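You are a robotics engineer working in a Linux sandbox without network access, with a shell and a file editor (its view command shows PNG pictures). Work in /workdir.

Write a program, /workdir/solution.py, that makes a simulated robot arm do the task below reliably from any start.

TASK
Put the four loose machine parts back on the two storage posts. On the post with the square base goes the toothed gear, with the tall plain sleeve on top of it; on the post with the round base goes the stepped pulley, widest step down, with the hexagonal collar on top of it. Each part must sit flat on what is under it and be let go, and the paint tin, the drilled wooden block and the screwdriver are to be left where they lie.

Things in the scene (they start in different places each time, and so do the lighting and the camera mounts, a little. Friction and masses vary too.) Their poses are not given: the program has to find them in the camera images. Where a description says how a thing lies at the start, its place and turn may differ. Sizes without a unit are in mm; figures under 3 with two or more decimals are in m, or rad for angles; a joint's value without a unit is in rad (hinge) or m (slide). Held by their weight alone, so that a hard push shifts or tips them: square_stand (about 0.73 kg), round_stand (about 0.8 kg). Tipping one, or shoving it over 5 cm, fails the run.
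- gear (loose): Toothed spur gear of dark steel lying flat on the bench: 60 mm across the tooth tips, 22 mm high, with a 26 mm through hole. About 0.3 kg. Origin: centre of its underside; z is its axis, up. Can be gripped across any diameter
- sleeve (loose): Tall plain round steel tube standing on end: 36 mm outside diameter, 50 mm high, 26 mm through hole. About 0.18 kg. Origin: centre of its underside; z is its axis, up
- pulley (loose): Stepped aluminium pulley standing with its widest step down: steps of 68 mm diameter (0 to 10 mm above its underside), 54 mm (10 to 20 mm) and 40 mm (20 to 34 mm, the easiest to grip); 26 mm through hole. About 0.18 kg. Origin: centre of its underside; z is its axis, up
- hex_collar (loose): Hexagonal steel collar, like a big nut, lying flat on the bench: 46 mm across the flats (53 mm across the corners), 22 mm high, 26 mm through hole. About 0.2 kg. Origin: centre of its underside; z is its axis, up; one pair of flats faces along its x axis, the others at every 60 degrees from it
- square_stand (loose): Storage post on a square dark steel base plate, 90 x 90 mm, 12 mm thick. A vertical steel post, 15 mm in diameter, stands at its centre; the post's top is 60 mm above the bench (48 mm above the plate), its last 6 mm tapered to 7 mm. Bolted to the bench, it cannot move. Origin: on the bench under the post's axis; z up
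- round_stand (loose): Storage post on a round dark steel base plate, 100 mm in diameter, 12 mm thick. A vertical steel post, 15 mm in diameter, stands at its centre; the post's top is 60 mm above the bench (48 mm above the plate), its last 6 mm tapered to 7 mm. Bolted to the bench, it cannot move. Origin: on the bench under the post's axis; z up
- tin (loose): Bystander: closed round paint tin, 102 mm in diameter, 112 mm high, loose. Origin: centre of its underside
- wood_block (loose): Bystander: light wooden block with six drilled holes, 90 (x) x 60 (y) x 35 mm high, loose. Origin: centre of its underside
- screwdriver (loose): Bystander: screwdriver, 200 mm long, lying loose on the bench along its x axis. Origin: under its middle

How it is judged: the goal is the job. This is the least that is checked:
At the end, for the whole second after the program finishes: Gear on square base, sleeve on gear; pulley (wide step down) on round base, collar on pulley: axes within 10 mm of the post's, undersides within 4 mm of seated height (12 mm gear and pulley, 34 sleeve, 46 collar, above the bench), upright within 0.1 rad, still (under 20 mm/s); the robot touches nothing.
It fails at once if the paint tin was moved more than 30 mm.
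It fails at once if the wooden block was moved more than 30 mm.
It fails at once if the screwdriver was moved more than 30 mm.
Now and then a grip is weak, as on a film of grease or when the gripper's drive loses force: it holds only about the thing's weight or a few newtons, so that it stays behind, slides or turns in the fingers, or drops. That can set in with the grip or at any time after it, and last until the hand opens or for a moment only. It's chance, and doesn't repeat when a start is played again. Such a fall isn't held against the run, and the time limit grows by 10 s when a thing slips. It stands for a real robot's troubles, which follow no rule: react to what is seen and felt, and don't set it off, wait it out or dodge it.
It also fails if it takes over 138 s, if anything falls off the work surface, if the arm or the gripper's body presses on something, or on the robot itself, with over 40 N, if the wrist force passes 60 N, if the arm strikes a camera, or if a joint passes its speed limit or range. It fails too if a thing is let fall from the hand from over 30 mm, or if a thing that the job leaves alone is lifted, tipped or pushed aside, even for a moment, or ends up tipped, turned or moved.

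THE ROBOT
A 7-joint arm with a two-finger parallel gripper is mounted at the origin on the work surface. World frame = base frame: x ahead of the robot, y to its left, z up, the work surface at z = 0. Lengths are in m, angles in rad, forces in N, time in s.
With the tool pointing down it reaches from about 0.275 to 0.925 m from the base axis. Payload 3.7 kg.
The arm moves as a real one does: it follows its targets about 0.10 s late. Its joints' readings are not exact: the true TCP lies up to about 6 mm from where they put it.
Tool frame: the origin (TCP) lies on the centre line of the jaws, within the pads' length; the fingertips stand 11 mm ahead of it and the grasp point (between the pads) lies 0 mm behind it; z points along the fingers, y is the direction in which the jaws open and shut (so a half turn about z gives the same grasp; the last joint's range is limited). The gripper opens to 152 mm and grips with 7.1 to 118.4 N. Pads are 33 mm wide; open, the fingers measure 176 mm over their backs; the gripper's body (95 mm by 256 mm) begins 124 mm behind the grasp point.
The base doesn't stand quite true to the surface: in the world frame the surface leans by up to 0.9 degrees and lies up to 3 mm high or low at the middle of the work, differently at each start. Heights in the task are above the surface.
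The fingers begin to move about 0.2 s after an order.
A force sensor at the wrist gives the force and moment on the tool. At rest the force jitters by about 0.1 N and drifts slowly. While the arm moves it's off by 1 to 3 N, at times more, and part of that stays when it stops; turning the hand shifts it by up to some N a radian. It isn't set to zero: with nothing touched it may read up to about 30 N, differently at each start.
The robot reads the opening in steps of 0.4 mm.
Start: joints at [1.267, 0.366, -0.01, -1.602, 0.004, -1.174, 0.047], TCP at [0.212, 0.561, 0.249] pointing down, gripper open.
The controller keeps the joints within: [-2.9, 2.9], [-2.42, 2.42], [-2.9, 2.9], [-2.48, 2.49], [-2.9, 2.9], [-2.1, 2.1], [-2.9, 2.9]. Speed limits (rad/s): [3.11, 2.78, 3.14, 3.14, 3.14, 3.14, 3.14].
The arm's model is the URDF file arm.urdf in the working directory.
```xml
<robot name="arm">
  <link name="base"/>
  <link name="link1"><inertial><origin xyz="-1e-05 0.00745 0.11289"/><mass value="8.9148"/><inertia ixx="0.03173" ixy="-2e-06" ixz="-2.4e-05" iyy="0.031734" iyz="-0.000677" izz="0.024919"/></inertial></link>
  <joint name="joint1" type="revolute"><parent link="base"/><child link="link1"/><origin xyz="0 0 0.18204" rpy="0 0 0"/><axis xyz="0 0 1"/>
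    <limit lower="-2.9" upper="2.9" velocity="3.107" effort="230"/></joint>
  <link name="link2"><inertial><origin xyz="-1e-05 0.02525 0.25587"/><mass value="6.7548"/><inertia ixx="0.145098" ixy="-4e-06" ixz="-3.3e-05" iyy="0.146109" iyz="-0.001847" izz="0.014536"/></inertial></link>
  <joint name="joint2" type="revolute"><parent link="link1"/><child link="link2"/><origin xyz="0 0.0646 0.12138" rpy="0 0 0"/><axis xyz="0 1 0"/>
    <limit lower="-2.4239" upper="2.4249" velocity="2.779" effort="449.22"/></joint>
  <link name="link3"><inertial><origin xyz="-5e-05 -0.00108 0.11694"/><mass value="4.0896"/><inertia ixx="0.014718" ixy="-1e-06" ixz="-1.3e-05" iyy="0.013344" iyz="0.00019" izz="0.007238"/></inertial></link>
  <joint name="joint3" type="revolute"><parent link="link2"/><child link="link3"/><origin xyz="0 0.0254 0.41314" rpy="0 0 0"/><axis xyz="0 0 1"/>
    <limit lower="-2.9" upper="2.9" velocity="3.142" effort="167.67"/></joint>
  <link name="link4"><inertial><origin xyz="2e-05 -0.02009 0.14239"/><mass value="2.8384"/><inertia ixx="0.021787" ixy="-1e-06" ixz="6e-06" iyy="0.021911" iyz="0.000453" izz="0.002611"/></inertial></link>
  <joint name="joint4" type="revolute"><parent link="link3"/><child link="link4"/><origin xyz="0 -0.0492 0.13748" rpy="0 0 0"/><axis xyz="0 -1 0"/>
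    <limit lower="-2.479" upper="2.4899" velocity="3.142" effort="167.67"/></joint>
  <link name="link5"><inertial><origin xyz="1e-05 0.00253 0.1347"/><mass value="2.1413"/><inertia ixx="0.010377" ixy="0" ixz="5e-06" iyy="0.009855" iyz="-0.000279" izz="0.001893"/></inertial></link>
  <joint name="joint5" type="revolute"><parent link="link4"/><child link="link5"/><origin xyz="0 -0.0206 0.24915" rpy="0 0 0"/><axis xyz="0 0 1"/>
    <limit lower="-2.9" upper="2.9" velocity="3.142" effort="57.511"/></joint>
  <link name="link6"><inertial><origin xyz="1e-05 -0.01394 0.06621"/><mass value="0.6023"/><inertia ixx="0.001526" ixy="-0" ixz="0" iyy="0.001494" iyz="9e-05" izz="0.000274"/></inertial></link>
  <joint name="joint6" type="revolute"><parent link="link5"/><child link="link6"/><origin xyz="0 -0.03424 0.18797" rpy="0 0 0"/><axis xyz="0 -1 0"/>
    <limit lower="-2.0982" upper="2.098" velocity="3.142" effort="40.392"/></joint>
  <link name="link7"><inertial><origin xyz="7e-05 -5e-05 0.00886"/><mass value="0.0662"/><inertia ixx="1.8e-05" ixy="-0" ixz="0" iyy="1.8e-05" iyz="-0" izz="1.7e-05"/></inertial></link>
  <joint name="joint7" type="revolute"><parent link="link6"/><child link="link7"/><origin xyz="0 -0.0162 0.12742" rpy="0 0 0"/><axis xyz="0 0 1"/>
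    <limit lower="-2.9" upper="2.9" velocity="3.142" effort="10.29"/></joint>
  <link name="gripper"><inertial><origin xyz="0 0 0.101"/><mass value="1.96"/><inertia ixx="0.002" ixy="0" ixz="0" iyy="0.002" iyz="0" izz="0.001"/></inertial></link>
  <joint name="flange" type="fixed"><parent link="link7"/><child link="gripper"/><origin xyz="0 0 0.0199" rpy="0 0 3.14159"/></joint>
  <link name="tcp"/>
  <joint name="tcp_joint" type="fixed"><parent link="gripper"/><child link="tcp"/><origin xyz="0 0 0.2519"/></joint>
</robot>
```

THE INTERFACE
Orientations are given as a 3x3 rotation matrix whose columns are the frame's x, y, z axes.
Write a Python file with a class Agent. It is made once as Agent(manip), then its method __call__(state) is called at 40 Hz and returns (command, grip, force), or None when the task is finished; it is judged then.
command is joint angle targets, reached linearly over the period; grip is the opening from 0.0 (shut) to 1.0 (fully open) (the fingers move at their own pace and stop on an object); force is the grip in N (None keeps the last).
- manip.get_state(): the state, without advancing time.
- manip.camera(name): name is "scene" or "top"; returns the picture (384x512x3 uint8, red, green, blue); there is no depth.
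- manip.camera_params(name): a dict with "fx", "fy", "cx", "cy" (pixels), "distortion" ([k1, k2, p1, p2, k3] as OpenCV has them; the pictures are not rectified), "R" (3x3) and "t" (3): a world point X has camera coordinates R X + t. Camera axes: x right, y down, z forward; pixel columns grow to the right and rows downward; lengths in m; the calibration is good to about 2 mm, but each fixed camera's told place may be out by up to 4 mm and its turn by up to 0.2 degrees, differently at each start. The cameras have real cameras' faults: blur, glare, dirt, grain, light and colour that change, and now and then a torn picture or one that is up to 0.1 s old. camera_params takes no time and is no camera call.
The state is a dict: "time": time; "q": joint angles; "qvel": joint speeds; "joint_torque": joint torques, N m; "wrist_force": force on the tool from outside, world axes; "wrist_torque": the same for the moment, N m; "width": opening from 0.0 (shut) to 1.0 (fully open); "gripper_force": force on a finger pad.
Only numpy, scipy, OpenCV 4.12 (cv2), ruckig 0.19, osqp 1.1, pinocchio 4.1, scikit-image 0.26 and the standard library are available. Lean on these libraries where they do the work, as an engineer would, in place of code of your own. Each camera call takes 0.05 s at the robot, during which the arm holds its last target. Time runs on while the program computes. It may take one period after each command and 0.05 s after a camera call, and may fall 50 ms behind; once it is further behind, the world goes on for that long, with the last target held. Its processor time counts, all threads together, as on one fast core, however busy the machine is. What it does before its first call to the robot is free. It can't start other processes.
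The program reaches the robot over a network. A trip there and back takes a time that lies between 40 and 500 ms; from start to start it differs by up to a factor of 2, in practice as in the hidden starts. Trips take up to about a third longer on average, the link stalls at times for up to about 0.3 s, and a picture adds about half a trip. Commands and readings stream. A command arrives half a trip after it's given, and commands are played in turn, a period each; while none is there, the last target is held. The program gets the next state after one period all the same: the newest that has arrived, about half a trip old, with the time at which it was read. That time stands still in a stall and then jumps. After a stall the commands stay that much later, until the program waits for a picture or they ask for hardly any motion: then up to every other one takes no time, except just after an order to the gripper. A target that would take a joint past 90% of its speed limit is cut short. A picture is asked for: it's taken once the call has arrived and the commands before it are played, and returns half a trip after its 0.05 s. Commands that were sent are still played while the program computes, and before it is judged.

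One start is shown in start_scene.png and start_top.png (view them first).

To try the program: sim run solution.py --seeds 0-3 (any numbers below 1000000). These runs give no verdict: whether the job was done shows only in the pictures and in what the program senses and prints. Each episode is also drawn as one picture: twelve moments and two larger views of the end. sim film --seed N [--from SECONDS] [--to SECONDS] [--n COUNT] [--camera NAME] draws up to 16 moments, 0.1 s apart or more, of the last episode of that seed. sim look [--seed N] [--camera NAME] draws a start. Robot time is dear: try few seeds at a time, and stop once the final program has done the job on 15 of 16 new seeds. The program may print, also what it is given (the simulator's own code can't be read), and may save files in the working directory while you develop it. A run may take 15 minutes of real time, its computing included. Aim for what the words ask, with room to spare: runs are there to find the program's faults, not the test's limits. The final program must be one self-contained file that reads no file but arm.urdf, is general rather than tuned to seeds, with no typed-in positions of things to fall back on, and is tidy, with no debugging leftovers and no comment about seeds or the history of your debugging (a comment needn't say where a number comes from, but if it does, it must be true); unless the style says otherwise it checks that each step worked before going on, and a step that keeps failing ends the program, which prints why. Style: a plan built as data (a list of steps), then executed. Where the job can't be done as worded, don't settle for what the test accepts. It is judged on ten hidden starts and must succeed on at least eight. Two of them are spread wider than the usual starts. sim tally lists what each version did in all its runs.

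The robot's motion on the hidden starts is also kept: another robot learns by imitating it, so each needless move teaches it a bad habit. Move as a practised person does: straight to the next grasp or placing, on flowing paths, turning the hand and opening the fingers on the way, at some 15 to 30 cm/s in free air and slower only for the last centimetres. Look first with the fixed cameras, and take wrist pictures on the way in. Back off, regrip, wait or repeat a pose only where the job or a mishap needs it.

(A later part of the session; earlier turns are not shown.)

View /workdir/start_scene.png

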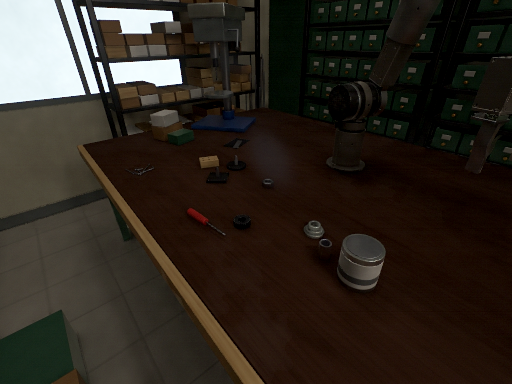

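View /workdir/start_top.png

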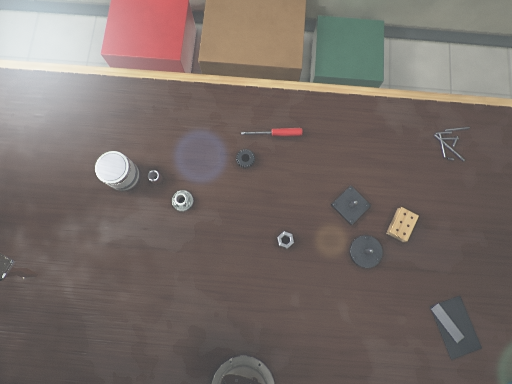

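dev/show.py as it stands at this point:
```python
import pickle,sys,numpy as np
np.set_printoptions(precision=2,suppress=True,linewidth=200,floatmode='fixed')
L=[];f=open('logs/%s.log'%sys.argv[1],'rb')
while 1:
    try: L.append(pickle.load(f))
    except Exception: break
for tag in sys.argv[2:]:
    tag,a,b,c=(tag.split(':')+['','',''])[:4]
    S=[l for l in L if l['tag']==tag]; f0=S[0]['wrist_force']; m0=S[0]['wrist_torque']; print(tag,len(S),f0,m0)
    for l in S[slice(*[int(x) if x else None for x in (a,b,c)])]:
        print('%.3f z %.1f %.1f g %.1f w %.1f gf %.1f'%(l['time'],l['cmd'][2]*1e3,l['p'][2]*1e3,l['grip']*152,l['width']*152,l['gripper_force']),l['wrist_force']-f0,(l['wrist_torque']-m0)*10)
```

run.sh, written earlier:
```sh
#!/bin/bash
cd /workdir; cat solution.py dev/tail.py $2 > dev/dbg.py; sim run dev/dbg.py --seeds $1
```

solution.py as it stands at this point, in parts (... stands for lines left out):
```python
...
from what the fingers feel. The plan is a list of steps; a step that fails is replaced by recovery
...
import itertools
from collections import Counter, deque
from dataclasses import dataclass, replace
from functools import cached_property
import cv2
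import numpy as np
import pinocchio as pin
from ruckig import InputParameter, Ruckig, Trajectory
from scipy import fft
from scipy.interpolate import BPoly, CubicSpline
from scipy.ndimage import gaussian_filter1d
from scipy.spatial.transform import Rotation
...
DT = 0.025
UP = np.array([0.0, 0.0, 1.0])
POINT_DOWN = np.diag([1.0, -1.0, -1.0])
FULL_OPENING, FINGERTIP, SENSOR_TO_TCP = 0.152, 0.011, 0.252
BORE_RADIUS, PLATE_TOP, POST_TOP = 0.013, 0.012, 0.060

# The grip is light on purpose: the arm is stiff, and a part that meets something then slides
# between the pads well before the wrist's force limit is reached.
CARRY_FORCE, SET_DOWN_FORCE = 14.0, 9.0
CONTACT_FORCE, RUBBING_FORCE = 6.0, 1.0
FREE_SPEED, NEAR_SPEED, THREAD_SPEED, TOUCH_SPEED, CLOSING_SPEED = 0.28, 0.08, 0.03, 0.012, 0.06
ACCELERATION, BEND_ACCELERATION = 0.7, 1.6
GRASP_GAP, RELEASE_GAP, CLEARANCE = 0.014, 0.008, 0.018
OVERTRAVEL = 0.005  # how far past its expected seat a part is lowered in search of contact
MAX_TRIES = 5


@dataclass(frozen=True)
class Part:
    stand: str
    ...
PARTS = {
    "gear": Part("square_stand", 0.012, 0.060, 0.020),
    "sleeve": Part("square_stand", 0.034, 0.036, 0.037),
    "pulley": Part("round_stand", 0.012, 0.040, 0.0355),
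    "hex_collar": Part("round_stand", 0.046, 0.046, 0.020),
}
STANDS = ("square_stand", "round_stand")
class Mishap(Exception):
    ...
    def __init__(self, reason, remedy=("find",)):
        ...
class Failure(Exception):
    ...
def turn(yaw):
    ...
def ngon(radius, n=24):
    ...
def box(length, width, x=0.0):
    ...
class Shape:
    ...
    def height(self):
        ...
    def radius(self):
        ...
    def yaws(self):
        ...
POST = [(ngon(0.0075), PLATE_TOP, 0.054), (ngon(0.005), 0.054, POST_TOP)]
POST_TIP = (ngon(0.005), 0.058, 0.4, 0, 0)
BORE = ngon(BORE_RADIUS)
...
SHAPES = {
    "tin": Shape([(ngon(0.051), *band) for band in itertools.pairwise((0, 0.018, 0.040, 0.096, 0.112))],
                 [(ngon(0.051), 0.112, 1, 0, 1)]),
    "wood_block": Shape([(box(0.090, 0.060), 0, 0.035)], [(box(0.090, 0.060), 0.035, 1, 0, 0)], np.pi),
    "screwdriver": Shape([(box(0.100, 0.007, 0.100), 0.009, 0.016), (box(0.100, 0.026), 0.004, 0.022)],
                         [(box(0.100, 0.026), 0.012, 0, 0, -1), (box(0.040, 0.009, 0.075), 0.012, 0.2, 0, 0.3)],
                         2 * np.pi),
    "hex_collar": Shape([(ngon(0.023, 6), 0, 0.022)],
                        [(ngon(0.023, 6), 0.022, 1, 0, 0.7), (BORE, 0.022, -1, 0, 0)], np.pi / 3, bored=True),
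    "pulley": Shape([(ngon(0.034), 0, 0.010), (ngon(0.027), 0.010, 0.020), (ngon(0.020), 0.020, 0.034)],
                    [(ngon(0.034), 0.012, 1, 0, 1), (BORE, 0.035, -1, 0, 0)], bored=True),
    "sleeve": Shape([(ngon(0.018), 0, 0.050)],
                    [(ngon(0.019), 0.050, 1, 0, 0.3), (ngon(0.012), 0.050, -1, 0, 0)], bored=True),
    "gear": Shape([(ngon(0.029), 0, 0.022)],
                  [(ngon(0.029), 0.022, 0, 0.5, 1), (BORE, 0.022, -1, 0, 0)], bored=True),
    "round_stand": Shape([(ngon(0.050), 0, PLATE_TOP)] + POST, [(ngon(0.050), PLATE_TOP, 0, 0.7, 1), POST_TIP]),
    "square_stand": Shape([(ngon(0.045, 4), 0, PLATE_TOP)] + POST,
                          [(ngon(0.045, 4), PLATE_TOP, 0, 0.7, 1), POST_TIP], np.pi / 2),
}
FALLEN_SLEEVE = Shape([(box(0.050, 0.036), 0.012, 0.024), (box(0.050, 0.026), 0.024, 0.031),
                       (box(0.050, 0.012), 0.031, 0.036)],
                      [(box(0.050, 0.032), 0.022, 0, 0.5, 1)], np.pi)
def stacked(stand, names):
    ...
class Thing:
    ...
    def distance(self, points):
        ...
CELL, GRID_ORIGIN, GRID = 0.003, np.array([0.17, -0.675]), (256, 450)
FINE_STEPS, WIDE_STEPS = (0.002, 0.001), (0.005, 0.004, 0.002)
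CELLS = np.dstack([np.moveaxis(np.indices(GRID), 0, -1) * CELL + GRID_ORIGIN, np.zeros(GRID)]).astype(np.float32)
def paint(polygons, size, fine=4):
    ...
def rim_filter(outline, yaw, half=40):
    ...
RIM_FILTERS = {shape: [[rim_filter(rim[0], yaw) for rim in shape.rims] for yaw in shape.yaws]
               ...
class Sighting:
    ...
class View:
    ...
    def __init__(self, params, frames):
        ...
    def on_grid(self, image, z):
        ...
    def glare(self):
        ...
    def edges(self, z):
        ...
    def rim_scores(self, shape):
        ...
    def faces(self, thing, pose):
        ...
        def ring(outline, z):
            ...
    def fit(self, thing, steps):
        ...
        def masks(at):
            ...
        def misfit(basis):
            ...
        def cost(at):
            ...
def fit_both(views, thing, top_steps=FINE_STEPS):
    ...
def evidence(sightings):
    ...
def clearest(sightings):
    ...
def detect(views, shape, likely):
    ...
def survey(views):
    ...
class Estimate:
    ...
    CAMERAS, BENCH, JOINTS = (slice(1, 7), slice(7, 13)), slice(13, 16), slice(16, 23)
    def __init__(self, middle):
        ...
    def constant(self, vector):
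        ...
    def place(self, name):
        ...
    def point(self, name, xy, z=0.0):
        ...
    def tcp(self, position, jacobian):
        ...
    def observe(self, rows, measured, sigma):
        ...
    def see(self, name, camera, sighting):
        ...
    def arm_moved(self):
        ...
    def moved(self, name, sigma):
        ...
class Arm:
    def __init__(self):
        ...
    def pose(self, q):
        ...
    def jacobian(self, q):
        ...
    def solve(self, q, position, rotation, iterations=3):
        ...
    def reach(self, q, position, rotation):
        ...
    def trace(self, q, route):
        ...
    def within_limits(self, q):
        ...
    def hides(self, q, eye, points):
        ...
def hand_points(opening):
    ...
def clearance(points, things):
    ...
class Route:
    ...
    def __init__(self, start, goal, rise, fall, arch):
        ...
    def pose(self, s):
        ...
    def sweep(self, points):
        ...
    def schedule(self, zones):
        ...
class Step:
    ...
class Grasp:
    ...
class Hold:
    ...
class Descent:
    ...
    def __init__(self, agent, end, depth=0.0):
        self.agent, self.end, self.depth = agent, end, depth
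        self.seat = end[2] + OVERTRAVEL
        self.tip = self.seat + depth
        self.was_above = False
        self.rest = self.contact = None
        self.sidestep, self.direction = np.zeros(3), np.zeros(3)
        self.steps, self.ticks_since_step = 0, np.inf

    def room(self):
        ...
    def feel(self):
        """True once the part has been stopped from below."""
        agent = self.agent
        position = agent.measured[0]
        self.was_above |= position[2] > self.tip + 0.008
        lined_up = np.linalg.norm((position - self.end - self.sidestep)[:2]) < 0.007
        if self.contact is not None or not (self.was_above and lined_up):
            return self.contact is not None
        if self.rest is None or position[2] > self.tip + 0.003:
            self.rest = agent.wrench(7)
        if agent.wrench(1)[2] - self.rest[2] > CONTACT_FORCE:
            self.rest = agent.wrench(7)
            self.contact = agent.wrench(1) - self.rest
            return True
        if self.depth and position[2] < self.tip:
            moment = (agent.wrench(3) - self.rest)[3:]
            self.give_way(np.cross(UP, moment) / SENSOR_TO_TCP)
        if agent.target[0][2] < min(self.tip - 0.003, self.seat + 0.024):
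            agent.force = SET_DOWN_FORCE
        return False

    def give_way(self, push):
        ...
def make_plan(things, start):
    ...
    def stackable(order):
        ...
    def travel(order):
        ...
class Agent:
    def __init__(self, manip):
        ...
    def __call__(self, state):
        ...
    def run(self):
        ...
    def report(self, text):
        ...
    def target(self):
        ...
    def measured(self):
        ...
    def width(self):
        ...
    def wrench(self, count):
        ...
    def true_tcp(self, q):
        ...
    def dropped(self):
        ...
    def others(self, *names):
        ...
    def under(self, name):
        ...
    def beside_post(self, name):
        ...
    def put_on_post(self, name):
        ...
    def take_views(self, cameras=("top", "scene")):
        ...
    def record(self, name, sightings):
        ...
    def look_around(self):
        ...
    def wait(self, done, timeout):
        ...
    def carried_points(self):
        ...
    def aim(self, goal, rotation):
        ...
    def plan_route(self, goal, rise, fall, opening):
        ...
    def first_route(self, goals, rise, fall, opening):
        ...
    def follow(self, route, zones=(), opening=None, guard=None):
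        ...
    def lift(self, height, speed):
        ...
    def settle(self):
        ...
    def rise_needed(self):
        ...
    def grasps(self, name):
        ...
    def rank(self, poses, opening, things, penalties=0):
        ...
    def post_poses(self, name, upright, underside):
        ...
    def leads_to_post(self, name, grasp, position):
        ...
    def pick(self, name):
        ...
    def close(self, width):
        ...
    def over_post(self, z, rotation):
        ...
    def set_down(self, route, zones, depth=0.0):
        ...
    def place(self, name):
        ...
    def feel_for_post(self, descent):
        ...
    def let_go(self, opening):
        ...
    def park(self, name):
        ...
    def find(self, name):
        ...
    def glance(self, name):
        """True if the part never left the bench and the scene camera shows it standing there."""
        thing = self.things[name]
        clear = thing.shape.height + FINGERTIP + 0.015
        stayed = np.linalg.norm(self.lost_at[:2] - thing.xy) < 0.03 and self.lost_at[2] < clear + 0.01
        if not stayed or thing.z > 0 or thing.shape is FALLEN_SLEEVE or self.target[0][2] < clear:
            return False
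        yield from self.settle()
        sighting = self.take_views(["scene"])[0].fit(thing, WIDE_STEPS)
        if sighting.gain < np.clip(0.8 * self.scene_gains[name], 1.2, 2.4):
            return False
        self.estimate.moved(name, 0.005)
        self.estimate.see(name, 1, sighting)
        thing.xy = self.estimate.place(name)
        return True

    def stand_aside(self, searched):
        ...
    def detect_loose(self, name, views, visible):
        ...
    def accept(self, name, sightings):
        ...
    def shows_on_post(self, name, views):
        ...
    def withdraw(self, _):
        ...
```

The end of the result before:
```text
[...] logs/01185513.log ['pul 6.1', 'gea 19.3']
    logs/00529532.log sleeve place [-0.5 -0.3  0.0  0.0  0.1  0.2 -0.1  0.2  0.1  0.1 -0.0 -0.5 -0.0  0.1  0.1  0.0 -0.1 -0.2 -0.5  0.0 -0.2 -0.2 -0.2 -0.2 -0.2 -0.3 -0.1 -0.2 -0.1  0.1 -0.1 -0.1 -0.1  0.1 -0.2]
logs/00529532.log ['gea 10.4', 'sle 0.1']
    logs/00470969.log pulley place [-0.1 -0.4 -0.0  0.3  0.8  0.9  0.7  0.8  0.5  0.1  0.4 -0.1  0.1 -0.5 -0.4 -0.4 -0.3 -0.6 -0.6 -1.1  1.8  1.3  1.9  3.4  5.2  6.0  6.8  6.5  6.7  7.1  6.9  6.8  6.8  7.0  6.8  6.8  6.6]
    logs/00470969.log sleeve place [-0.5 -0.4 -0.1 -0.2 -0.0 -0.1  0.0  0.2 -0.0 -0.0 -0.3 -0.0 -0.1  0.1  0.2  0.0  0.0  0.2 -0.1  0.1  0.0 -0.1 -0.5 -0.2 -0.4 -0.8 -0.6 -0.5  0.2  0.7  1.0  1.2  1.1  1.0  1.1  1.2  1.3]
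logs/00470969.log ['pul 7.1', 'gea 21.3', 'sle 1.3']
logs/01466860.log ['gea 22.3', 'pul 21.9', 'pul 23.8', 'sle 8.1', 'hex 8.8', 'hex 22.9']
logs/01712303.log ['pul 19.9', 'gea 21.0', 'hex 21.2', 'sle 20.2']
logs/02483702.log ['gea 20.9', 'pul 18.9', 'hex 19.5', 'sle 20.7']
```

```bash
cd /workdir && dev/run.sh 110-112 | grep -v drawn
```

```text
seed 110: ran (34.98 s, 0.53 s of it while the program computed)
  peaks (forces smoothed over 0.04 s; joint_speed as a share of its limit): {'wrist_N': 17.68, 'joint_speed': 0.24}
  printed:
    id 01384007
    5.0 gear w 59.6 touch 4.9 pred -0.8
       9.5 seat -3.6 side [0. 0.] contact [-0.8  0.4  6.7]
    12.6 pulley w 39.4 touch -1.2 pred 0.1
       15.4 seat 1.5 side [0. 0.] contact [-1.7  0.2  8.2]
    18.8 hex_collar w 46.1 touch 2.4 pred 0.0
    19.7 s, place hex_collar: it slipped out of the fingers
    20.0 found hex_collar False [0.485 0.348] 0.0 False
    22.2 hex_collar w 45.7 touch 0.0 pred 0.1
       25.3 seat -1.5 side [0. 0.] contact [-1.5 -0.3 10. ]
    28.3 sleeve w 36.4 touch -1.5 pred -0.1
       32.4 seat -2.9 side [0. 0.] contact [-0.9  0.  10.3]
    All four parts are on their posts.
seed 111: ran (34.53 s, 0.78 s of it while the program computed)
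  peaks (forces smoothed over 0.04 s; joint_speed as a share of its limit): {'wrist_N': 21.38, 'joint_speed': 0.23}
  printed:
    id 00502103
    4.8 pulley w 39.0 touch -1.0 pred -0.7
       8.9 seat -0.7 side [0. 0.] contact [-1.   0.6  9.8]
    11.9 gear w 60.7 touch 0.0 pred -0.1
       15.0 seat 1.4 side [0. 0.] contact [-0.1 -0.5  2.5]
    17.9 hex_collar w 46.1 touch 0.0 pred -0.3
       22.3 seat -4.5 side [0. 0.] contact None
    22.6 s, place hex_collar: it was not felt to sit at its height
    25.0 found hex_collar True [ 0.679 -0.232] 0.046 False
    28.5 sleeve w 35.6 touch -1.4 pred 0.4
       32.0 seat 0.0 side [0. 0.] contact [-2.2  0.4 12.5]
    All four parts are on their posts.
seed 112: ran (32.86 s, 0.39 s of it while the program computed)
  peaks (forces smoothed over 0.04 s; joint_speed as a share of its limit): {'wrist_N': 19.72, 'joint_speed': 0.23}
  printed:
    id 00030071
    4.4 pulley w 38.6 touch -3.1 pred -0.7
       7.2 seat -0.3 side [0. 0.] contact [-1.1  0.   7.8]
    11.0 gear w 60.7 touch -1.1 pred 0.1
       14.1 seat 0.5 side [0. 0.] contact [-1.1  0.3 10.3]
    17.0 sleeve w 35.6 touch 0.9 pred -0.5
    17.8 s, place sleeve: it slipped out of the fingers
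    18.5 found sleeve False [0.688 0.052] 0.0 False
    20.7 sleeve w 34.5 touch 0.0 pred -0.4
       23.3 seat -0.0 side [0. 0.] contact [-1.8  1.5 13.1]
    26.6 hex_collar w 45.7 touch 0.0 pred 0.0
       30.4 seat 0.5 side [0. 0.] contact [-1.1  0.7  7.1]
    All four parts are on their posts.
3 run
```

```bash
cd /workdir && python3 dev/show.py 00502103 "hex_collar place:0::2" "hex_collar open:0:20" | cut -c1-110
```

```bash
cd /workdir && python3 dev/show.py 01384007 "gear place:-110::2" | cut -c1-110
```

```text
hex_collar place 173 [ 2.98 -3.46  0.45] [0.06 0.05 0.01]
17.942 z 18.6 18.5 g 0.0 w 46.1 gf 14.1 [0.00 0.00 0.00] [0.00 0.00 0.00]
17.992 z 18.9 18.5 g 0.0 w 46.1 gf 14.0 [-0.04 -0.07 -0.05] [-0.51 -0.32  0.10]
18.042 z 20.0 18.5 g 0.0 w 46.1 gf 14.0 [ 0.57 -0.53  2.42] [-1.95 -1.78 -0.04]
18.092 z 22.7 18.5 g 0.0 w 46.1 gf 14.0 [ 0.72 -0.60  3.26] [-2.08 -2.08 -0.01]
18.142 z 27.0 18.5 g 0.0 w 46.1 gf 14.0 [ 0.98 -0.59  3.23] [-2.35 -2.56  0.01]
18.192 z 33.1 18.5 g 0.0 w 46.1 gf 14.0 [ 0.90 -0.69  3.23] [-2.57 -2.53 -0.04]
18.242 z 40.5 18.5 g 0.0 w 46.1 gf 14.0 [ 0.79 -0.46  0.94] [-1.92 -2.00 -0.05]
18.292 z 48.7 19.4 g 0.0 w 46.1 gf 14.0 [ 1.42  0.67 -3.95] [ 0.98 -2.24  0.01]
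18.342 z 56.4 22.2 g 0.0 w 46.1 gf 14.0 [ 0.25  0.44 -3.75] [ 0.62 -0.74 -0.12]
18.392 z 62.9 27.3 g 0.0 w 46.1 gf 14.0 [-2.00 -0.96 -4.22] [-1.38  2.06 -0.08]
18.442 z 68.4 34.4 g 0.0 w 46.1 gf 14.0 [-1.03 -0.71 -2.51] [-0.75  1.05 -0.06]
18.492 z 73.4 42.7 g 0.0 w 46.1 gf 14.0 [-1.85  1.77 -1.85] [ 1.93  1.64 -0.42]
18.542 z 77.7 50.9 g 0.0 w 46.1 gf 14.0 [-1.32  3.07 -0.85] [ 3.38  1.82 -0.03]
18.592 z 81.5 58.3 g 0.0 w 46.1 gf 14.0 [-1.06  3.12 -0.45] [ 3.06  1.46 -0.01]
18.642 z 84.9 64.5 g 0.0 w 46.1 gf 14.0 [-1.27  2.92 -2.05] [ 2.25  1.04 -0.10]
18.692 z 88.1 69.7 g 0.0 w 46.1 gf 14.0 [-0.46  1.33 -2.16] [ 1.27  0.55 -0.02]
18.742 z 90.9 74.0 g 0.0 w 46.1 gf 14.0 [ 0.49  0.09 -2.43] [ 0.59  0.15 -0.05]
18.792 z 93.6 77.8 g 0.0 w 46.1 gf 14.0 [-0.25  0.46 -2.08] [ 0.24 -0.06 -0.05]
18.842 z 96.1 81.1 g 0.0 w 46.1 gf 14.0 [ 0.33  0.33 -2.47] [ 0.00 -0.18 -0.06]
18.892 z 98.5 84.1 g 0.0 w 46.1 gf 14.0 [ 0.23  0.57 -2.51] [-0.12 -0.23 -0.09]
18.942 z 100.7 86.9 g 0.0 w 46.1 gf 14.0 [ 1.16  0.22 -2.45] [-0.09 -0.16 -0.02]
18.992 z 102.9 89.8 g 0.0 w 46.1 gf 14.0 [ 0.51 -0.57 -2.66] [-0.15 -0.09  0.00]
19.042 z 104.9 93.0 g 0.0 w 46.1 gf 14.0 [ 0.20 -1.34 -2.57] [-0.10 -0.18  0.01]
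19.092 z 106.8 96.4 g 0.0 w 46.1 gf 14.0 [ 0.25  0.13 -1.32] [-0.13  0.01 -0.05]
19.142 z 108.6 100.1 g 0.0 w 46.1 gf 14.0 [ 0.23  0.79 -1.33] [-0.08 -0.16 -0.01]
19.192 z 110.4 103.3 g 0.0 w 46.1 gf 14.0 [ 1.28  0.55 -1.38] [-0.07 -0.15 -0.03]
19.242 z 112.0 105.7 g 0.0 w 46.1 gf 14.0 [ 0.74 -1.20 -1.66] [-0.12 -0.08 -0.07]
19.292 z 113.6 107.8 g 0.0 w 46.1 gf 14.0 [ 0.10  0.08 -1.46] [-0.12 -0.02 -0.11]
19.342 z 115.1 109.6 g 0.0 w 46.1 gf 14.0 [-0.22 -0.26 -1.06] [-0.21  0.08 -0.07]
19.392 z 116.5 111.3 g 0.0 w 46.1 gf 14.0 [-0.31 -0.51 -1.29] [-0.14  0.08 -0.02]
19.442 z 117.8 113.0 g 0.0 w 46.1 gf 14.0 [-0.61 -0.62 -1.21] [-0.03  0.09 -0.05]
19.492 z 119.0 114.6 g 0.0 w 46.1 gf 14.0 [-0.24  1.12 -1.84] [-0.11  0.02 -0.15]
19.542 z 120.2 116.1 g 0.0 w 46.1 gf 14.0 [ 0.18  1.17 -1.05] [-0.05  0.03 -0.10]
19.592 z 121.3 117.5 g 0.0 w 46.1 gf 14.0 [ 0.78  0.61 -1.52] [-0.12  0.05  0.04]
19.642 z 122.2 118.8 g 0.0 w 46.1 gf 14.0 [-0.34 -0.23 -1.88] [-0.01  0.02 -0.08]
19.692 z 123.1 120.1 g 0.0 w 46.1 gf 14.0 [-0.46  0.74 -2.10] [-0.12 -0.06  0.00]
19.742 z 123.9 121.4 g 0.0 w 46.1 gf 14.0 [ 0.09  0.52 -2.27] [-0.09 -0.02 -0.05]
19.792 z 124.6 122.5 g 0.0 w 46.1 gf 14.0 [-0.21 -0.03 -1.50] [-0.00  0.04  0.01]
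19.842 z 125.1 123.4 g 0.0 w 46.1 gf 14.0 [-0.55 -0.07 -2.52] [-0.17 -0.03 -0.05]
19.892 z 125.5 124.4 g 0.0 w 46.1 gf 14.0 [-1.08 -0.04 -2.49] [-0.04 -0.00 -0.10]
19.942 z 125.8 125.2 g 0.0 w 46.1 gf 14.0 [ 0.55 -0.13 -1.79] [-0.09  0.02 -0.06]
19.992 z 125.8 126.0 g 0.0 w 46.1 gf 14.0 [ 0.63  0.25 -2.15] [-0.05 -0.04 -0.02]
20.042 z 125.7 126.6 g 0.0 w 46.1 gf 14.0 [ 1.59 -0.01 -2.59] [-0.03  0.04 -0.04]
20.092 z 125.3 127.1 g 0.0 w 46.1 gf 14.0 [-0.47  0.62 -2.13] [-0.03 -0.06 -0.08]
20.142 z 124.5 127.4 g 0.0 w 46.1 gf 14.0 [ 0.33 -0.03 -1.35] [ 0.01 -0.04 -0.03]
20.192 z 123.2 127.5 g 0.0 w 46.1 gf 14.0 [-0.02 -0.01 -1.51] [ 0.00 -0.01 -0.08]
20.242 z 121.3 127.5 g 0.0 w 46.1 gf 14.0 [-0.99 -0.08 -1.27] [ 0.05 -0.01 -0.06]
20.292 z 118.6 127.2 g 0.0 w 46.1 gf 14.0 [-1.07 -0.38 -1.61] [ 0.02 -0.05 -0.05]
20.342 z 114.9 126.5 g 0.0 w 46.1 gf 14.0 [-0.73 -0.52 -1.06] [-0.08 -0.00 -0.02]
20.392 z 109.6 125.3 g 0.0 w 46.1 gf 14.0 [-0.35 -0.58 -1.72] [-0.52 -0.24 -0.10]
20.442 z 102.9 123.4 g 0.0 w 46.1 gf 14.0 [ 0.57 -1.20 -1.32] [-1.14 -0.79 -0.03]
20.492 z 96.5 120.6 g 0.0 w 46.1 gf 14.0 [ 1.03 -1.83 -0.74] [-1.66 -1.16 -0.06]
20.542 z 91.5 116.7 g 0.0 w 46.1 gf 14.0 [ 1.69 -1.93 -0.79] [-2.26 -1.61 -0.08]
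20.592 z 88.1 111.4 g 0.0 w 46.1 gf 14.0 [ 3.54 -1.95  0.30] [-2.86 -3.48 -0.03]
20.642 z 86.0 104.7 g 0.0 w 46.1 gf 14.0 [ 0.23 -1.20 -0.36] [-1.98 -0.40 -0.03]
20.692 z 84.5 98.1 g 0.0 w 46.1 gf 14.0 [-0.88 -0.96 -3.17] [-0.58  0.84 -0.13]
20.742 z 83.0 93.3 g 0.0 w 46.1 gf 14.0 [ 0.65 -0.47 -3.07] [-0.28 -0.35 -0.11]
20.792 z 81.5 90.3 g 0.0 w 46.1 gf 14.0 [ 0.30  0.31 -2.61] [-0.29 -0.54 -0.07]
20.842 z 80.0 88.5 g 0.0 w 46.1 gf 14.0 [-0.01  0.26 -2.12] [-0.11 -0.30 -0.01]
20.892 z 78.5 87.4 g 0.0 w 46.1 gf 14.0 [ 0.34 -0.20 -1.47] [-0.01 -0.06 -0.05]
20.942 z 77.0 86.2 g 0.0 w 46.1 gf 14.0 [ 0.71 -0.39 -1.16] [-0.32 -0.71 -0.15]
20.992 z 76.2 84.5 g 0.0 w 46.1 gf 14.0 [ 0.04 -0.20 -1.92] [-0.06 -0.06 -0.03]
21.042 z 76.2 82.6 g 0.0 w 46.1 gf 8.3 [-0.05  0.29 -2.30] [-0.05  0.11 -0.10]
21.092 z 75.3 80.5 g 0.0 w 46.1 gf 9.0 [ 0.07  0.28 -1.99] [-0.00  0.18 -0.12]
21.142 z 73.8 78.6 g 0.0 w 46.1 gf 9.0 [ 0.44  0.17 -2.43] [-0.11 -0.11 -0.02]
21.192 z 72.2 77.2 g 0.0 w 46.1 gf 9.0 [ 0.47 -0.04 -2.12] [-0.10  0.17  0.02]
21.242 z 70.9 76.4 g 0.0 w 46.1 gf 9.0 [-0.01  0.38 -1.47] [ 0.03  0.29 -0.06]
21.292 z 70.2 75.7 g 0.0 w 45.7 gf 9.0 [ 0.23  0.15 -0.44] [-0.10  0.09  0.00]
21.342 z 69.3 74.6 g 0.0 w 45.7 gf 9.0 [-0.68  0.53  1.39] [ 0.66  1.51 -0.06]
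21.392 z 68.6 73.2 g 0.0 w 45.7 gf 9.0 [0.47 0.47 0.86] [-0.06 -0.03 -0.00]
21.442 z 68.0 71.7 g 0.0 w 45.7 gf 9.0 [0.23 0.09 0.82] [-0.65 -1.46  0.03]
21.492 z 67.4 70.6 g 0.0 w 45.7 gf 9.0 [0.39 0.13 1.00] [-0.87 -1.58 -0.09]
21.542 z 67.2 69.5 g 0.0 w 45.7 gf 9.0 [0.63 0.01 0.97] [-0.66 -1.66  0.02]
21.592 z 66.8 68.7 g 0.0 w 45.7 gf 9.0 [0.70 0.09 0.97] [-0.67 -1.57 -0.10]
21.642 z 66.2 68.1 g 0.0 w 45.7 gf 9.0 [ 0.58 -0.05  1.09] [-0.66 -1.54 -0.15]
21.692 z 65.6 67.5 g 0.0 w 45.7 gf 9.0 [ 0.83 -0.02  0.93] [-0.79 -1.56 -0.09]
21.742 z 65.2 67.2 g 0.0 w 45.7 gf 9.0 [ 0.71 -0.20  1.21] [-0.67 -1.46 -0.04]
21.792 z 64.9 66.9 g 0.0 w 45.7 gf 9.0 [0.51 0.04 1.12] [-0.44 -0.99 -0.07]
21.842 z 64.4 66.4 g 0.0 w 45.7 gf 9.0 [0.50 0.14 0.91] [-0.43 -1.00 -0.11]
21.892 z 63.9 65.9 g 0.0 w 45.7 gf 9.0 [ 0.73 -0.13  0.76] [-0.55 -1.40 -0.03]
21.942 z 63.3 65.3 g 0.0 w 45.7 gf 9.0 [ 1.02 -0.24  0.81] [-0.61 -1.42 -0.02]
21.992 z 62.9 64.9 g 0.0 w 45.7 gf 9.0 [ 0.67 -0.30  1.00] [-0.63 -1.39 -0.06]
22.042 z 62.5 64.5 g 0.0 w 45.7 gf 9.0 [0.64 0.06 0.85] [-0.57 -1.37  0.03]
22.092 z 62.1 63.9 g 0.0 w 45.7 gf 9.0 [ 0.69 -0.32  0.84] [-0.70 -1.39 -0.14]
22.142 z 61.8 63.4 g 0.0 w 45.7 gf 9.0 [0.66 0.02 0.82] [-0.66 -1.49 -0.13]
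22.192 z 61.7 62.9 g 0.0 w 45.7 gf 9.0 [0.56 0.01 1.07] [-0.65 -1.37 -0.01]
22.242 z 61.7 62.4 g 0.0 w 45.7 gf 9.0 [ 0.38 -0.08  0.91] [-0.57 -1.40 -0.02]
hex_collar open 12 [ 3.26 -3.48  1.39] [-0.01 -0.09  0.01]
22.267 z 61.7 62.2 g 62.0 w 45.7 gf 9.0 [0.00 0.00 0.00] [0.00 0.00 0.00]
22.292 z 61.9 62.0 g 62.0 w 45.7 gf 9.0 [ 0.18 -0.15 -0.08] [ 0.08 -0.07 -0.03]
22.317 z 62.2 61.9 g 62.0 w 45.7 gf 9.0 [ 0.20 -0.22  0.20] [ 0.07 -0.02  0.02]
22.342 z 62.4 61.8 g 62.0 w 45.7 gf 9.0 [ 0.37  0.18 -0.04] [ 0.01 -0.04  0.01]
22.367 z 62.4 61.6 g 62.0 w 45.7 gf 9.0 [ 0.21  0.19 -0.10] [ 0.13  0.04 -0.12]
22.392 z 62.4 61.6 g 62.0 w 45.7 gf 9.0 [ 0.46  0.30 -0.36] [ 0.13 -0.05 -0.09]
22.417 z 62.4 61.6 g 62.0 w 45.7 gf 9.0 [ 0.37  0.10 -0.20] [0.12 0.10 0.02]
22.442 z 62.4 61.6 g 62.0 w 45.7 gf 9.0 [ 0.29  0.16 -0.11] [ 0.26  0.60 -0.08]
22.467 z 62.4 61.6 g 62.0 w 45.7 gf 9.0 [ 0.34 -0.03 -0.29] [ 0.33  0.52 -0.04]
22.492 z 62.4 61.7 g 62.0 w 45.7 gf 9.0 [ 0.40  0.10 -0.14] [ 0.33  0.50 -0.06]
22.517 z 62.4 61.7 g 62.0 w 45.7 gf 9.0 [ 0.06  0.02 -0.06] [ 0.27  0.55 -0.03]
22.542 z 62.4 61.6 g 62.0 w 46.1 gf 0.0 [ 0.27  0.11 -0.60] [ 0.49  0.92 -0.13]
```

```text
gear place 182 [-2.67 -1.46 -1.14] [ 0.14  0.01 -0.01]
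6.775 z 124.3 126.0 g 0.0 w 59.6 gf 14.0 [-1.48  0.20 -2.93] [-0.99 -1.16 -0.28]
6.825 z 124.8 126.7 g 0.0 w 59.6 gf 14.0 [-1.98  0.37 -2.99] [-1.08 -1.21 -0.37]
6.875 z 125.1 127.4 g 0.0 w 59.6 gf 14.0 [-1.81  0.03 -2.05] [-0.90 -1.32 -0.31]
6.925 z 125.4 128.0 g 0.0 w 59.6 gf 14.0 [-1.36 -0.44 -1.31] [-1.02 -1.17 -0.38]
6.975 z 125.6 128.5 g 0.0 w 59.6 gf 14.0 [-1.83  0.18 -1.83] [-0.92 -1.23 -0.33]
7.025 z 125.6 128.9 g 0.0 w 59.6 gf 14.0 [-1.66 -0.37 -2.22] [-0.86 -1.20 -0.41]
7.075 z 125.4 129.2 g 0.0 w 59.6 gf 14.0 [-1.35  0.42 -3.10] [-0.94 -1.34 -0.38]
7.125 z 125.1 129.3 g 0.0 w 59.6 gf 14.0 [-1.11 -0.27 -2.65] [-0.83 -1.27 -0.40]
7.175 z 124.6 129.4 g 0.0 w 59.6 gf 14.0 [-1.09  0.85 -2.09] [-0.85 -1.28 -0.47]
7.225 z 123.9 129.3 g 0.0 w 59.6 gf 14.0 [-1.92 -0.17 -1.79] [-0.78 -1.34 -0.53]
7.275 z 122.8 129.0 g 0.0 w 59.6 gf 14.0 [-2.24 -0.90 -1.90] [-0.90 -1.39 -0.52]
7.325 z 121.2 128.5 g 0.0 w 59.6 gf 14.0 [-1.32  0.05 -1.77] [-0.91 -1.28 -0.43]
7.375 z 119.1 127.8 g 0.0 w 59.6 gf 14.0 [-1.76 -0.36 -2.85] [-0.93 -1.25 -0.44]
7.425 z 116.3 127.1 g 0.0 w 59.6 gf 14.0 [-2.53 -0.20 -2.98] [-0.96 -1.09 -0.52]
7.475 z 112.6 126.5 g 0.0 w 59.6 gf 14.0 [-1.48 -0.03 -3.32] [-1.10 -0.85 -0.49]
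7.525 z 107.5 126.1 g 0.0 w 59.6 gf 14.0 [-3.07 -0.55 -2.46] [-1.70 -0.37 -0.61]
7.567 z 100.9 125.1 g 0.0 w 59.6 gf 14.0 [-2.59 -1.77 -0.81] [-2.15 -0.20 -0.60]
7.625 z 94.2 122.0 g 0.0 w 59.6 gf 14.0 [-2.92 -2.02 -1.07] [-2.94  0.36 -0.62]
7.675 z 88.8 117.4 g 0.0 w 59.6 gf 14.0 [-3.03 -3.00 -0.24] [-3.62  0.99 -0.64]
7.725 z 85.1 110.8 g 0.0 w 59.6 gf 14.0 [-2.09 -2.62 -1.47] [-4.25  0.14 -0.59]
7.775 z 82.8 102.9 g 0.0 w 59.6 gf 14.0 [-2.45 -1.78 -2.43] [-2.65 -0.69 -0.67]
7.825 z 81.2 95.3 g 0.0 w 59.6 gf 14.0 [-1.47 -0.41 -4.38] [-1.25 -0.87 -0.61]
7.875 z 79.7 89.1 g 0.0 w 59.6 gf 14.0 [-1.19  0.38 -4.28] [-0.56 -0.83 -0.56]
7.925 z 78.2 84.9 g 0.0 w 59.6 gf 14.0 [-1.38  0.43 -3.76] [-0.43 -0.98 -0.61]
7.975 z 76.7 82.2 g 0.0 w 59.6 gf 14.0 [-1.42  0.07 -3.28] [-0.46 -1.08 -0.57]
8.025 z 75.2 80.4 g 0.0 w 59.6 gf 14.0 [-1.60 -0.06 -2.60] [-0.78 -1.39 -0.58]
8.075 z 73.7 79.0 g 0.0 w 59.6 gf 14.0 [-1.38 -0.25 -2.22] [-0.95 -1.53 -0.50]
8.125 z 72.2 77.5 g 0.0 w 59.6 gf 14.0 [-1.21 -0.22 -2.14] [-0.90 -1.50 -0.59]
8.175 z 70.7 76.0 g 0.0 w 59.6 gf 14.0 [-1.22 -0.11 -2.34] [-0.88 -1.48 -0.66]
8.225 z 69.1 74.5 g 0.0 w 59.6 gf 14.0 [-1.43 -0.18 -2.35] [-0.78 -1.30 -0.66]
8.275 z 67.3 72.8 g 0.0 w 59.6 gf 14.0 [-1.54  0.22 -2.57] [-0.16 -1.62 -0.58]
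8.325 z 64.7 71.2 g 0.0 w 59.6 gf 14.0 [-1.65  0.19 -2.29] [-0.90 -1.38 -0.64]
8.375 z 61.0 69.4 g 0.0 w 59.6 gf 14.0 [-1.74 -0.01 -2.67] [-0.83 -1.42 -0.60]
8.425 z 57.1 67.5 g 0.0 w 59.6 gf 14.0 [-2.29  0.21 -2.20] [-0.63 -1.19 -0.58]
8.475 z 53.1 65.0 g 0.0 w 59.6 gf 14.0 [-2.65  0.63 -1.77] [-0.74 -1.61 -0.73]
8.525 z 49.1 61.8 g 0.0 w 59.6 gf 14.0 [-2.38  0.00 -1.63] [-0.91 -1.64 -0.56]
8.575 z 45.1 57.8 g 0.0 w 59.6 gf 9.0 [-1.78 -0.36 -2.06] [-0.88 -1.56 -0.65]
8.625 z 41.1 53.5 g 0.0 w 59.6 gf 9.0 [-1.85  0.16 -2.52] [-0.86 -1.44 -0.67]
8.675 z 37.3 49.2 g 0.0 w 59.6 gf 9.0 [-1.54 -0.53 -2.52] [-0.70 -1.34 -0.58]
8.725 z 34.3 45.0 g 0.0 w 59.6 gf 9.0 [-2.11 -0.38 -3.15] [-0.75 -1.46 -0.69]
8.775 z 32.5 40.9 g 0.0 w 59.6 gf 9.0 [-1.61  0.09 -2.98] [-0.84 -1.54 -0.54]
8.825 z 31.6 37.1 g 0.0 w 59.6 gf 9.0 [-1.87  0.28 -3.53] [-0.83 -1.66 -0.61]
8.867 z 31.0 34.5 g 0.0 w 59.6 gf 9.0 [-1.53 -0.11 -3.82] [-0.97 -1.52 -0.56]
8.917 z 30.4 32.2 g 0.0 w 59.6 gf 9.0 [-1.29 -0.51 -3.54] [-0.76 -1.44 -0.69]
8.975 z 29.8 30.8 g 0.0 w 59.6 gf 9.0 [-1.67  0.10 -3.34] [-0.69 -1.34 -0.59]
9.025 z 29.2 30.3 g 0.0 w 59.6 gf 9.0 [-1.51 -0.11 -2.86] [-0.71 -1.47 -0.57]
9.075 z 28.6 30.1 g 0.0 w 59.6 gf 9.0 [-1.64 -0.36 -2.49] [-0.72 -1.56 -0.59]
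9.125 z 28.0 29.9 g 0.0 w 59.6 gf 9.0 [-1.49 -0.21 -2.28] [-0.91 -1.67 -0.55]
9.175 z 27.6 29.6 g 0.0 w 59.6 gf 9.0 [-1.35 -0.14 -2.54] [-0.92 -1.64 -0.54]
9.225 z 27.1 29.1 g 0.0 w 59.6 gf 9.0 [-1.39  0.03 -2.40] [-0.82 -1.55 -0.63]
9.275 z 26.5 28.4 g 0.0 w 59.6 gf 9.0 [-1.60  0.04 -2.68] [-0.80 -1.55 -0.63]
9.325 z 25.9 27.9 g 0.0 w 59.6 gf 9.0 [-1.84 -0.18 -2.49] [-0.80 -1.45 -0.60]
9.375 z 25.3 27.3 g 0.0 w 59.6 gf 9.0 [-1.73 -0.10 -2.21] [-0.85 -1.48 -0.49]
9.425 z 24.8 26.7 g 0.0 w 59.6 gf 9.0 [-1.65 -0.06 -2.25] [-0.73 -1.53 -0.61]
9.475 z 24.4 26.1 g 0.0 w 59.6 gf 9.0 [-1.37 -0.01 -2.59] [-0.75 -1.57 -0.57]
```

```bash
cd /workdir && ls -t logs/v*.pkl | head -12; cat > dev/gl.py <<'E'
import pickle,glob,sys,os,numpy as np,cv2
sys.path.insert(0,'.')
from solution import *
tiles=[]
for p in sorted(glob.glob('logs/v*.pkl'),key=os.path.getmtime):
    d=pickle.load(open(p,'rb'))
    if 'top' in d or 'things' not in d: continue
    name=d['tag'].split()[0]; xy,yaw,z=d['things'][name]
    i=os.path.basename(p)[1:9]
    c=pickle.load(open('data/c%s.pkl'%i,'rb'))
    v0=View(c['p_scene'],c['scene']); v=View(d['p_scene'],d['scene'])
    t=Thing(SHAPES[name],xy,yaw,z)
    s0=v0.fit(t,WIDE_STEPS); s=v.fit(t,WIDE_STEPS)
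    print(p,name,xy.round(3),'first %.2f now %.2f need %.2f'%(s0.gain,s.gain,np.clip(.8*s0.gain,1.2,2.4)),((s.thing.xy-s0.thing.xy)*1e3).round(1))
    u=v.P@np.r_[xy,0.02,1]; u=(u[:2]/u[2]).astype(int)
    tiles.append(np.vstack([cv2.resize(w.rgb[u[1]-40:u[1]+24,u[0]-32:u[0]+32].astype('u1')[...,::-1],(192,192),interpolation=cv2.INTER_CUBIC) for w in (v0,v)]))
cv2.imwrite('data/gl.png',np.hstack(tiles))
E
python3 dev/gl.py
```

```text
logs/v00502103_1.pkl
logs/v00030071_1.pkl
logs/v01384007_1.pkl
logs/v02483702_2.pkl
logs/v01712303_2.pkl
logs/v02483702_1.pkl
logs/v01712303_1.pkl
logs/v01466860_3.pkl
logs/v01466860_2.pkl
logs/v01466860_1.pkl
logs/v00470969_5.pkl
logs/v00470969_4.pkl
logs/v06131387_1.pkl gear [0.508 0.379] first 1.54 now 1.61 need 1.24 [ 1.  -2.8]
logs/v04292407_1.pkl pulley [0.609 0.11 ] first 2.27 now 2.45 need 1.81 [-12.    2.2]
logs/v04292407_2.pkl gear [ 0.596 -0.19 ] first 4.04 now 2.86 need 2.40 [-13.6   9.8]
logs/v00501886_1.pkl gear [0.605 0.2  ] first 4.82 now 4.35 need 2.40 [-11.1   1.8]
logs/v01337902_2.pkl sleeve [0.682 0.087] first 2.77 now 2.43 need 2.21 [-3.3  0.2]
logs/v04514409_1.pkl pulley [0.467 0.254] first 3.52 now 3.21 need 2.40 [-0.1  1.1]
logs/v04514409_2.pkl hex_collar [0.537 0.19 ] first 3.82 now 3.38 need 2.40 [-3.6  0.6]
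logs/v01221780_1.pkl sleeve [0.447 0.086] first 3.66 now 2.78 need 2.40 [0.3 2.5]
logs/v01466860_3.pkl hex_collar [0.662 0.29 ] first 0.31 now 3.36 need 1.20 [ 5.7 -5.8]
logs/v01712303_1.pkl pulley [0.507 0.197] first 4.47 now 2.38 need 2.40 [-6.9  8. ]
logs/v02483702_1.pkl gear [0.585 0.338] first 2.10 now 1.82 need 1.68 [-13.8   4.8]
logs/v02483702_2.pkl gear [0.579 0.344] first 1.95 now 2.13 need 1.56 [-17.1  -2. ]
logs/v01384007_1.pkl hex_collar [0.485 0.351] first 4.76 now 4.31 need 2.40 [-3.  -2.3]
logs/v00030071_1.pkl sleeve [0.697 0.051] first 3.90 now 3.58 need 2.40 [-8.4  0.8]
```

```bash
cd /workdir && sed -i 's|s=v.fit(t,WIDE_STEPS)|s=v.fit(t,WIDE_STEPS+WIDE_STEPS)|' dev/gl.py && python3 dev/gl.py
```

View /workdir/data/gl.png

```text
logs/v06131387_1.pkl gear [0.508 0.379] first 1.54 now 1.61 need 1.24 [ 0.9 -2.7]
logs/v04292407_1.pkl pulley [0.609 0.11 ] first 2.27 now 2.45 need 1.81 [-12.    2.2]
logs/v04292407_2.pkl gear [ 0.596 -0.19 ] first 4.04 now 3.58 need 2.40 [-17.5   8.1]
logs/v00501886_1.pkl gear [0.605 0.2  ] first 4.82 now 4.32 need 2.40 [-10.6   1.9]
logs/v01337902_2.pkl sleeve [0.682 0.087] first 2.77 now 2.42 need 2.21 [-3.2  0.2]
logs/v04514409_1.pkl pulley [0.467 0.254] first 3.52 now 3.24 need 2.40 [0.7 1.3]
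logs/v04514409_2.pkl hex_collar [0.537 0.19 ] first 3.82 now 3.38 need 2.40 [-3.5  0.7]
logs/v01221780_1.pkl sleeve [0.447 0.086] first 3.66 now 2.77 need 2.40 [0.8 2.9]
logs/v01466860_3.pkl hex_collar [0.662 0.29 ] first 0.31 now 3.39 need 1.20 [ 5.6 -5.7]
logs/v01712303_1.pkl pulley [0.507 0.197] first 4.47 now 3.14 need 2.40 [-13.2   3.2]
logs/v02483702_1.pkl gear [0.585 0.338] first 2.10 now 1.81 need 1.68 [-13.4   5.2]
logs/v02483702_2.pkl gear [0.579 0.344] first 1.95 now 2.13 need 1.56 [-17.   -1.9]
logs/v01384007_1.pkl hex_collar [0.485 0.351] first 4.76 now 4.31 need 2.40 [-3.  -2.3]
logs/v00030071_1.pkl sleeve [0.697 0.051] first 3.90 now 3.56 need 2.40 [-8.5  0.7]
```

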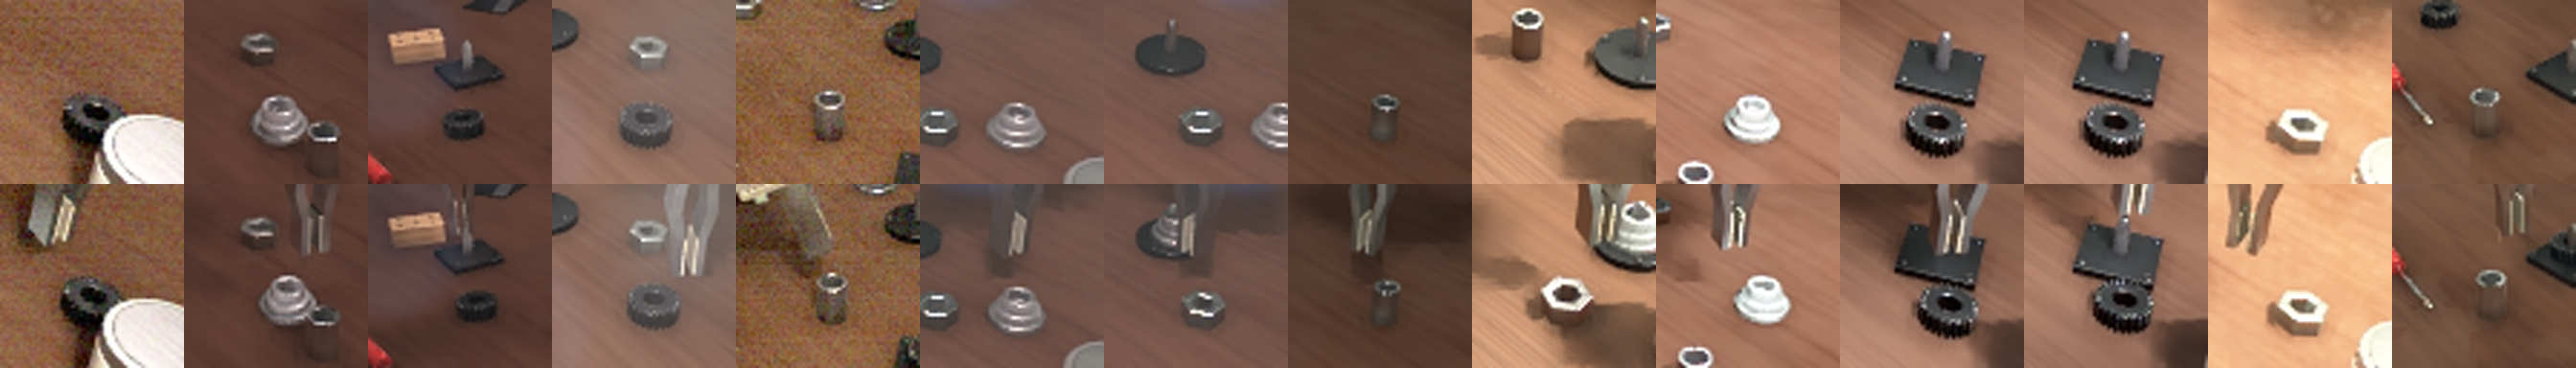

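```bash
cd /workdir && cp solution.py dev/v10.py && python3 - <<'E'
s=open('solution.py').read()
def rep(a,b):
    global s
    assert s.count(a)==1,a
    s=s.replace(a,b)
rep("CONTACT_FORCE, RUBBING_FORCE = 6.0, 1.0","CONTACT_FORCE, BEARING_FORCE, RUBBING_FORCE = 6.0, 2.0, 1.0")
rep("OVERTRAVEL = 0.005 ","OVERTRAVEL = 0.007 ")
rep("""        self.was_above = False
        self.rest""","""        self.was_above = self.hung_on_post = False
        self.rest""")
rep("""        if agent.wrench(1)[2] - self.rest[2] > CONTACT_FORCE:
            self.rest""","""        # In a weak grip a seated part slides instead of pressing back, and little more than its weight is felt to go.
        borne = agent.wrench(7)[2] - self.rest[2] > BEARING_FORCE
        self.hung_on_post |= not borne and position[2] < self.tip - 0.006
        slid = borne and self.hung_on_post and position[2] < self.seat
        if slid or agent.wrench(1)[2] - self.rest[2] > CONTACT_FORCE:
            self.rest""")
rep("""[0].fit(thing, WIDE_STEPS)
        if sighting.gain""","""[0].fit(thing, WIDE_STEPS + WIDE_STEPS)
        if sighting.gain""")
rep("self.estimate.moved(name, 0.005)","self.estimate.moved(name, 0.01)")
open('solution.py','w').write(s)
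E
awk 'length>120' solution.py; grep -n OVERTRAVEL solution.py
python3 - <<'E'
import pickle,numpy as np,glob,itertools,os
def load(p):
    L=[];f=open(p,'rb')
    while 1:
        try: L.append(pickle.load(f))
        except Exception: return L
depth=dict(gea=.048,pul=.048,sle=.026,hex=.014); R=[]
for p in sorted(glob.glob('/workdir/logs/*.log'),key=os.path.getmtime):
    L=load(p)
    if not L or 'tag' not in L[0]: continue
    G=[(k,list(g)) for k,g in itertools.groupby(L,key=lambda l:l['tag'])]
    for (k,a),(k2,b) in zip(G,G[1:]):
        if k.endswith('place') and k2.endswith('open') and len(a)>40:
            a=[l for i,l in enumerate(a) if i==0 or l['time']>a[i-1]['time']]
            z=np.array([l['p'][2] for l in a]); F=np.array([l['wrist_force'][2] for l in a]); seat=z[-1]
            if '00502103' in p and k[:3]=='hex': seat+=.0045
            M=np.array([np.median(F[max(i-6,0):i+1]) for i in range(len(F))])
            i0=np.nonzero(z>seat+depth[k[:3]]+.003)[0]
            if not len(i0): continue
            i0=i0[-1]; near=[i for i in range(i0,len(F)) if z[i]<seat+.004]
            hung=any(M[i]-M[i0]<=2 and z[i]<seat+depth[k[:3]]-.006 for i in range(i0,len(F)))
            R.append((max(M[near]-M[i0]),p[-12:-4],k[:3],hung))
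R.sort(reverse=True); print(len(R)); print([(round(a,1),*r) for a,*r in R[:14]]); print(np.percentile([r[0] for r in R],[5,50,90]).round(1))
E
```

```text
37:OVERTRAVEL = 0.007  # how far past its expected seat a part is lowered in search of contact
553:    """Guards a held part on its way down to the TCP position end, which is OVERTRAVEL below its seat,
559:        self.seat = end[2] + OVERTRAVEL
959:        tip = OVERTRAVEL + depth
960:        zones = [(tip + 0.006, tip - 0.009, THREAD_SPEED), (tip, 0, NEAR_SPEED), (OVERTRAVEL + 0.003, 0, TOUCH_SPEED)]
964:            goals = ((self.over_post(part.seat - OVERTRAVEL, rotation), rotation) for rotation in rotations)
1014:        goal = self.estimate.constant(np.r_[spot, -OVERTRAVEL]) + UP[:, None] * self.estimate.point(name, spot)
1017:        yield from self.set_down(route, [(0.03, 0, THREAD_SPEED), (OVERTRAVEL + 0.003, 0, TOUCH_SPEED)])
99
[(np.float64(4.4), '01466860', 'gea', True), (np.float64(2.6), '00502103', 'hex', True), (np.float64(2.4), '00470969', 'pul', True), (np.float64(2.3), '00529532', 'gea', True), (np.float64(2.3), '01328321', 'sle', True), (np.float64(1.9), '02483702', 'pul', True), (np.float64(1.8), '05972540', 'pul', True), (np.float64(1.7), '01466860', 'sle', True), (np.float64(1.6), '01812165', 'pul', True), (np.float64(1.6), '03841446', 'sle', True), (np.float64(1.6), '01337902', 'pul', True), (np.float64(1.4), '02218787', 'pul', True), (np.float64(1.4), '00030071', 'gea', True), (np.float64(1.4), '00501886', 'pul', True)]
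[-0.2  0.5  1.6]
```

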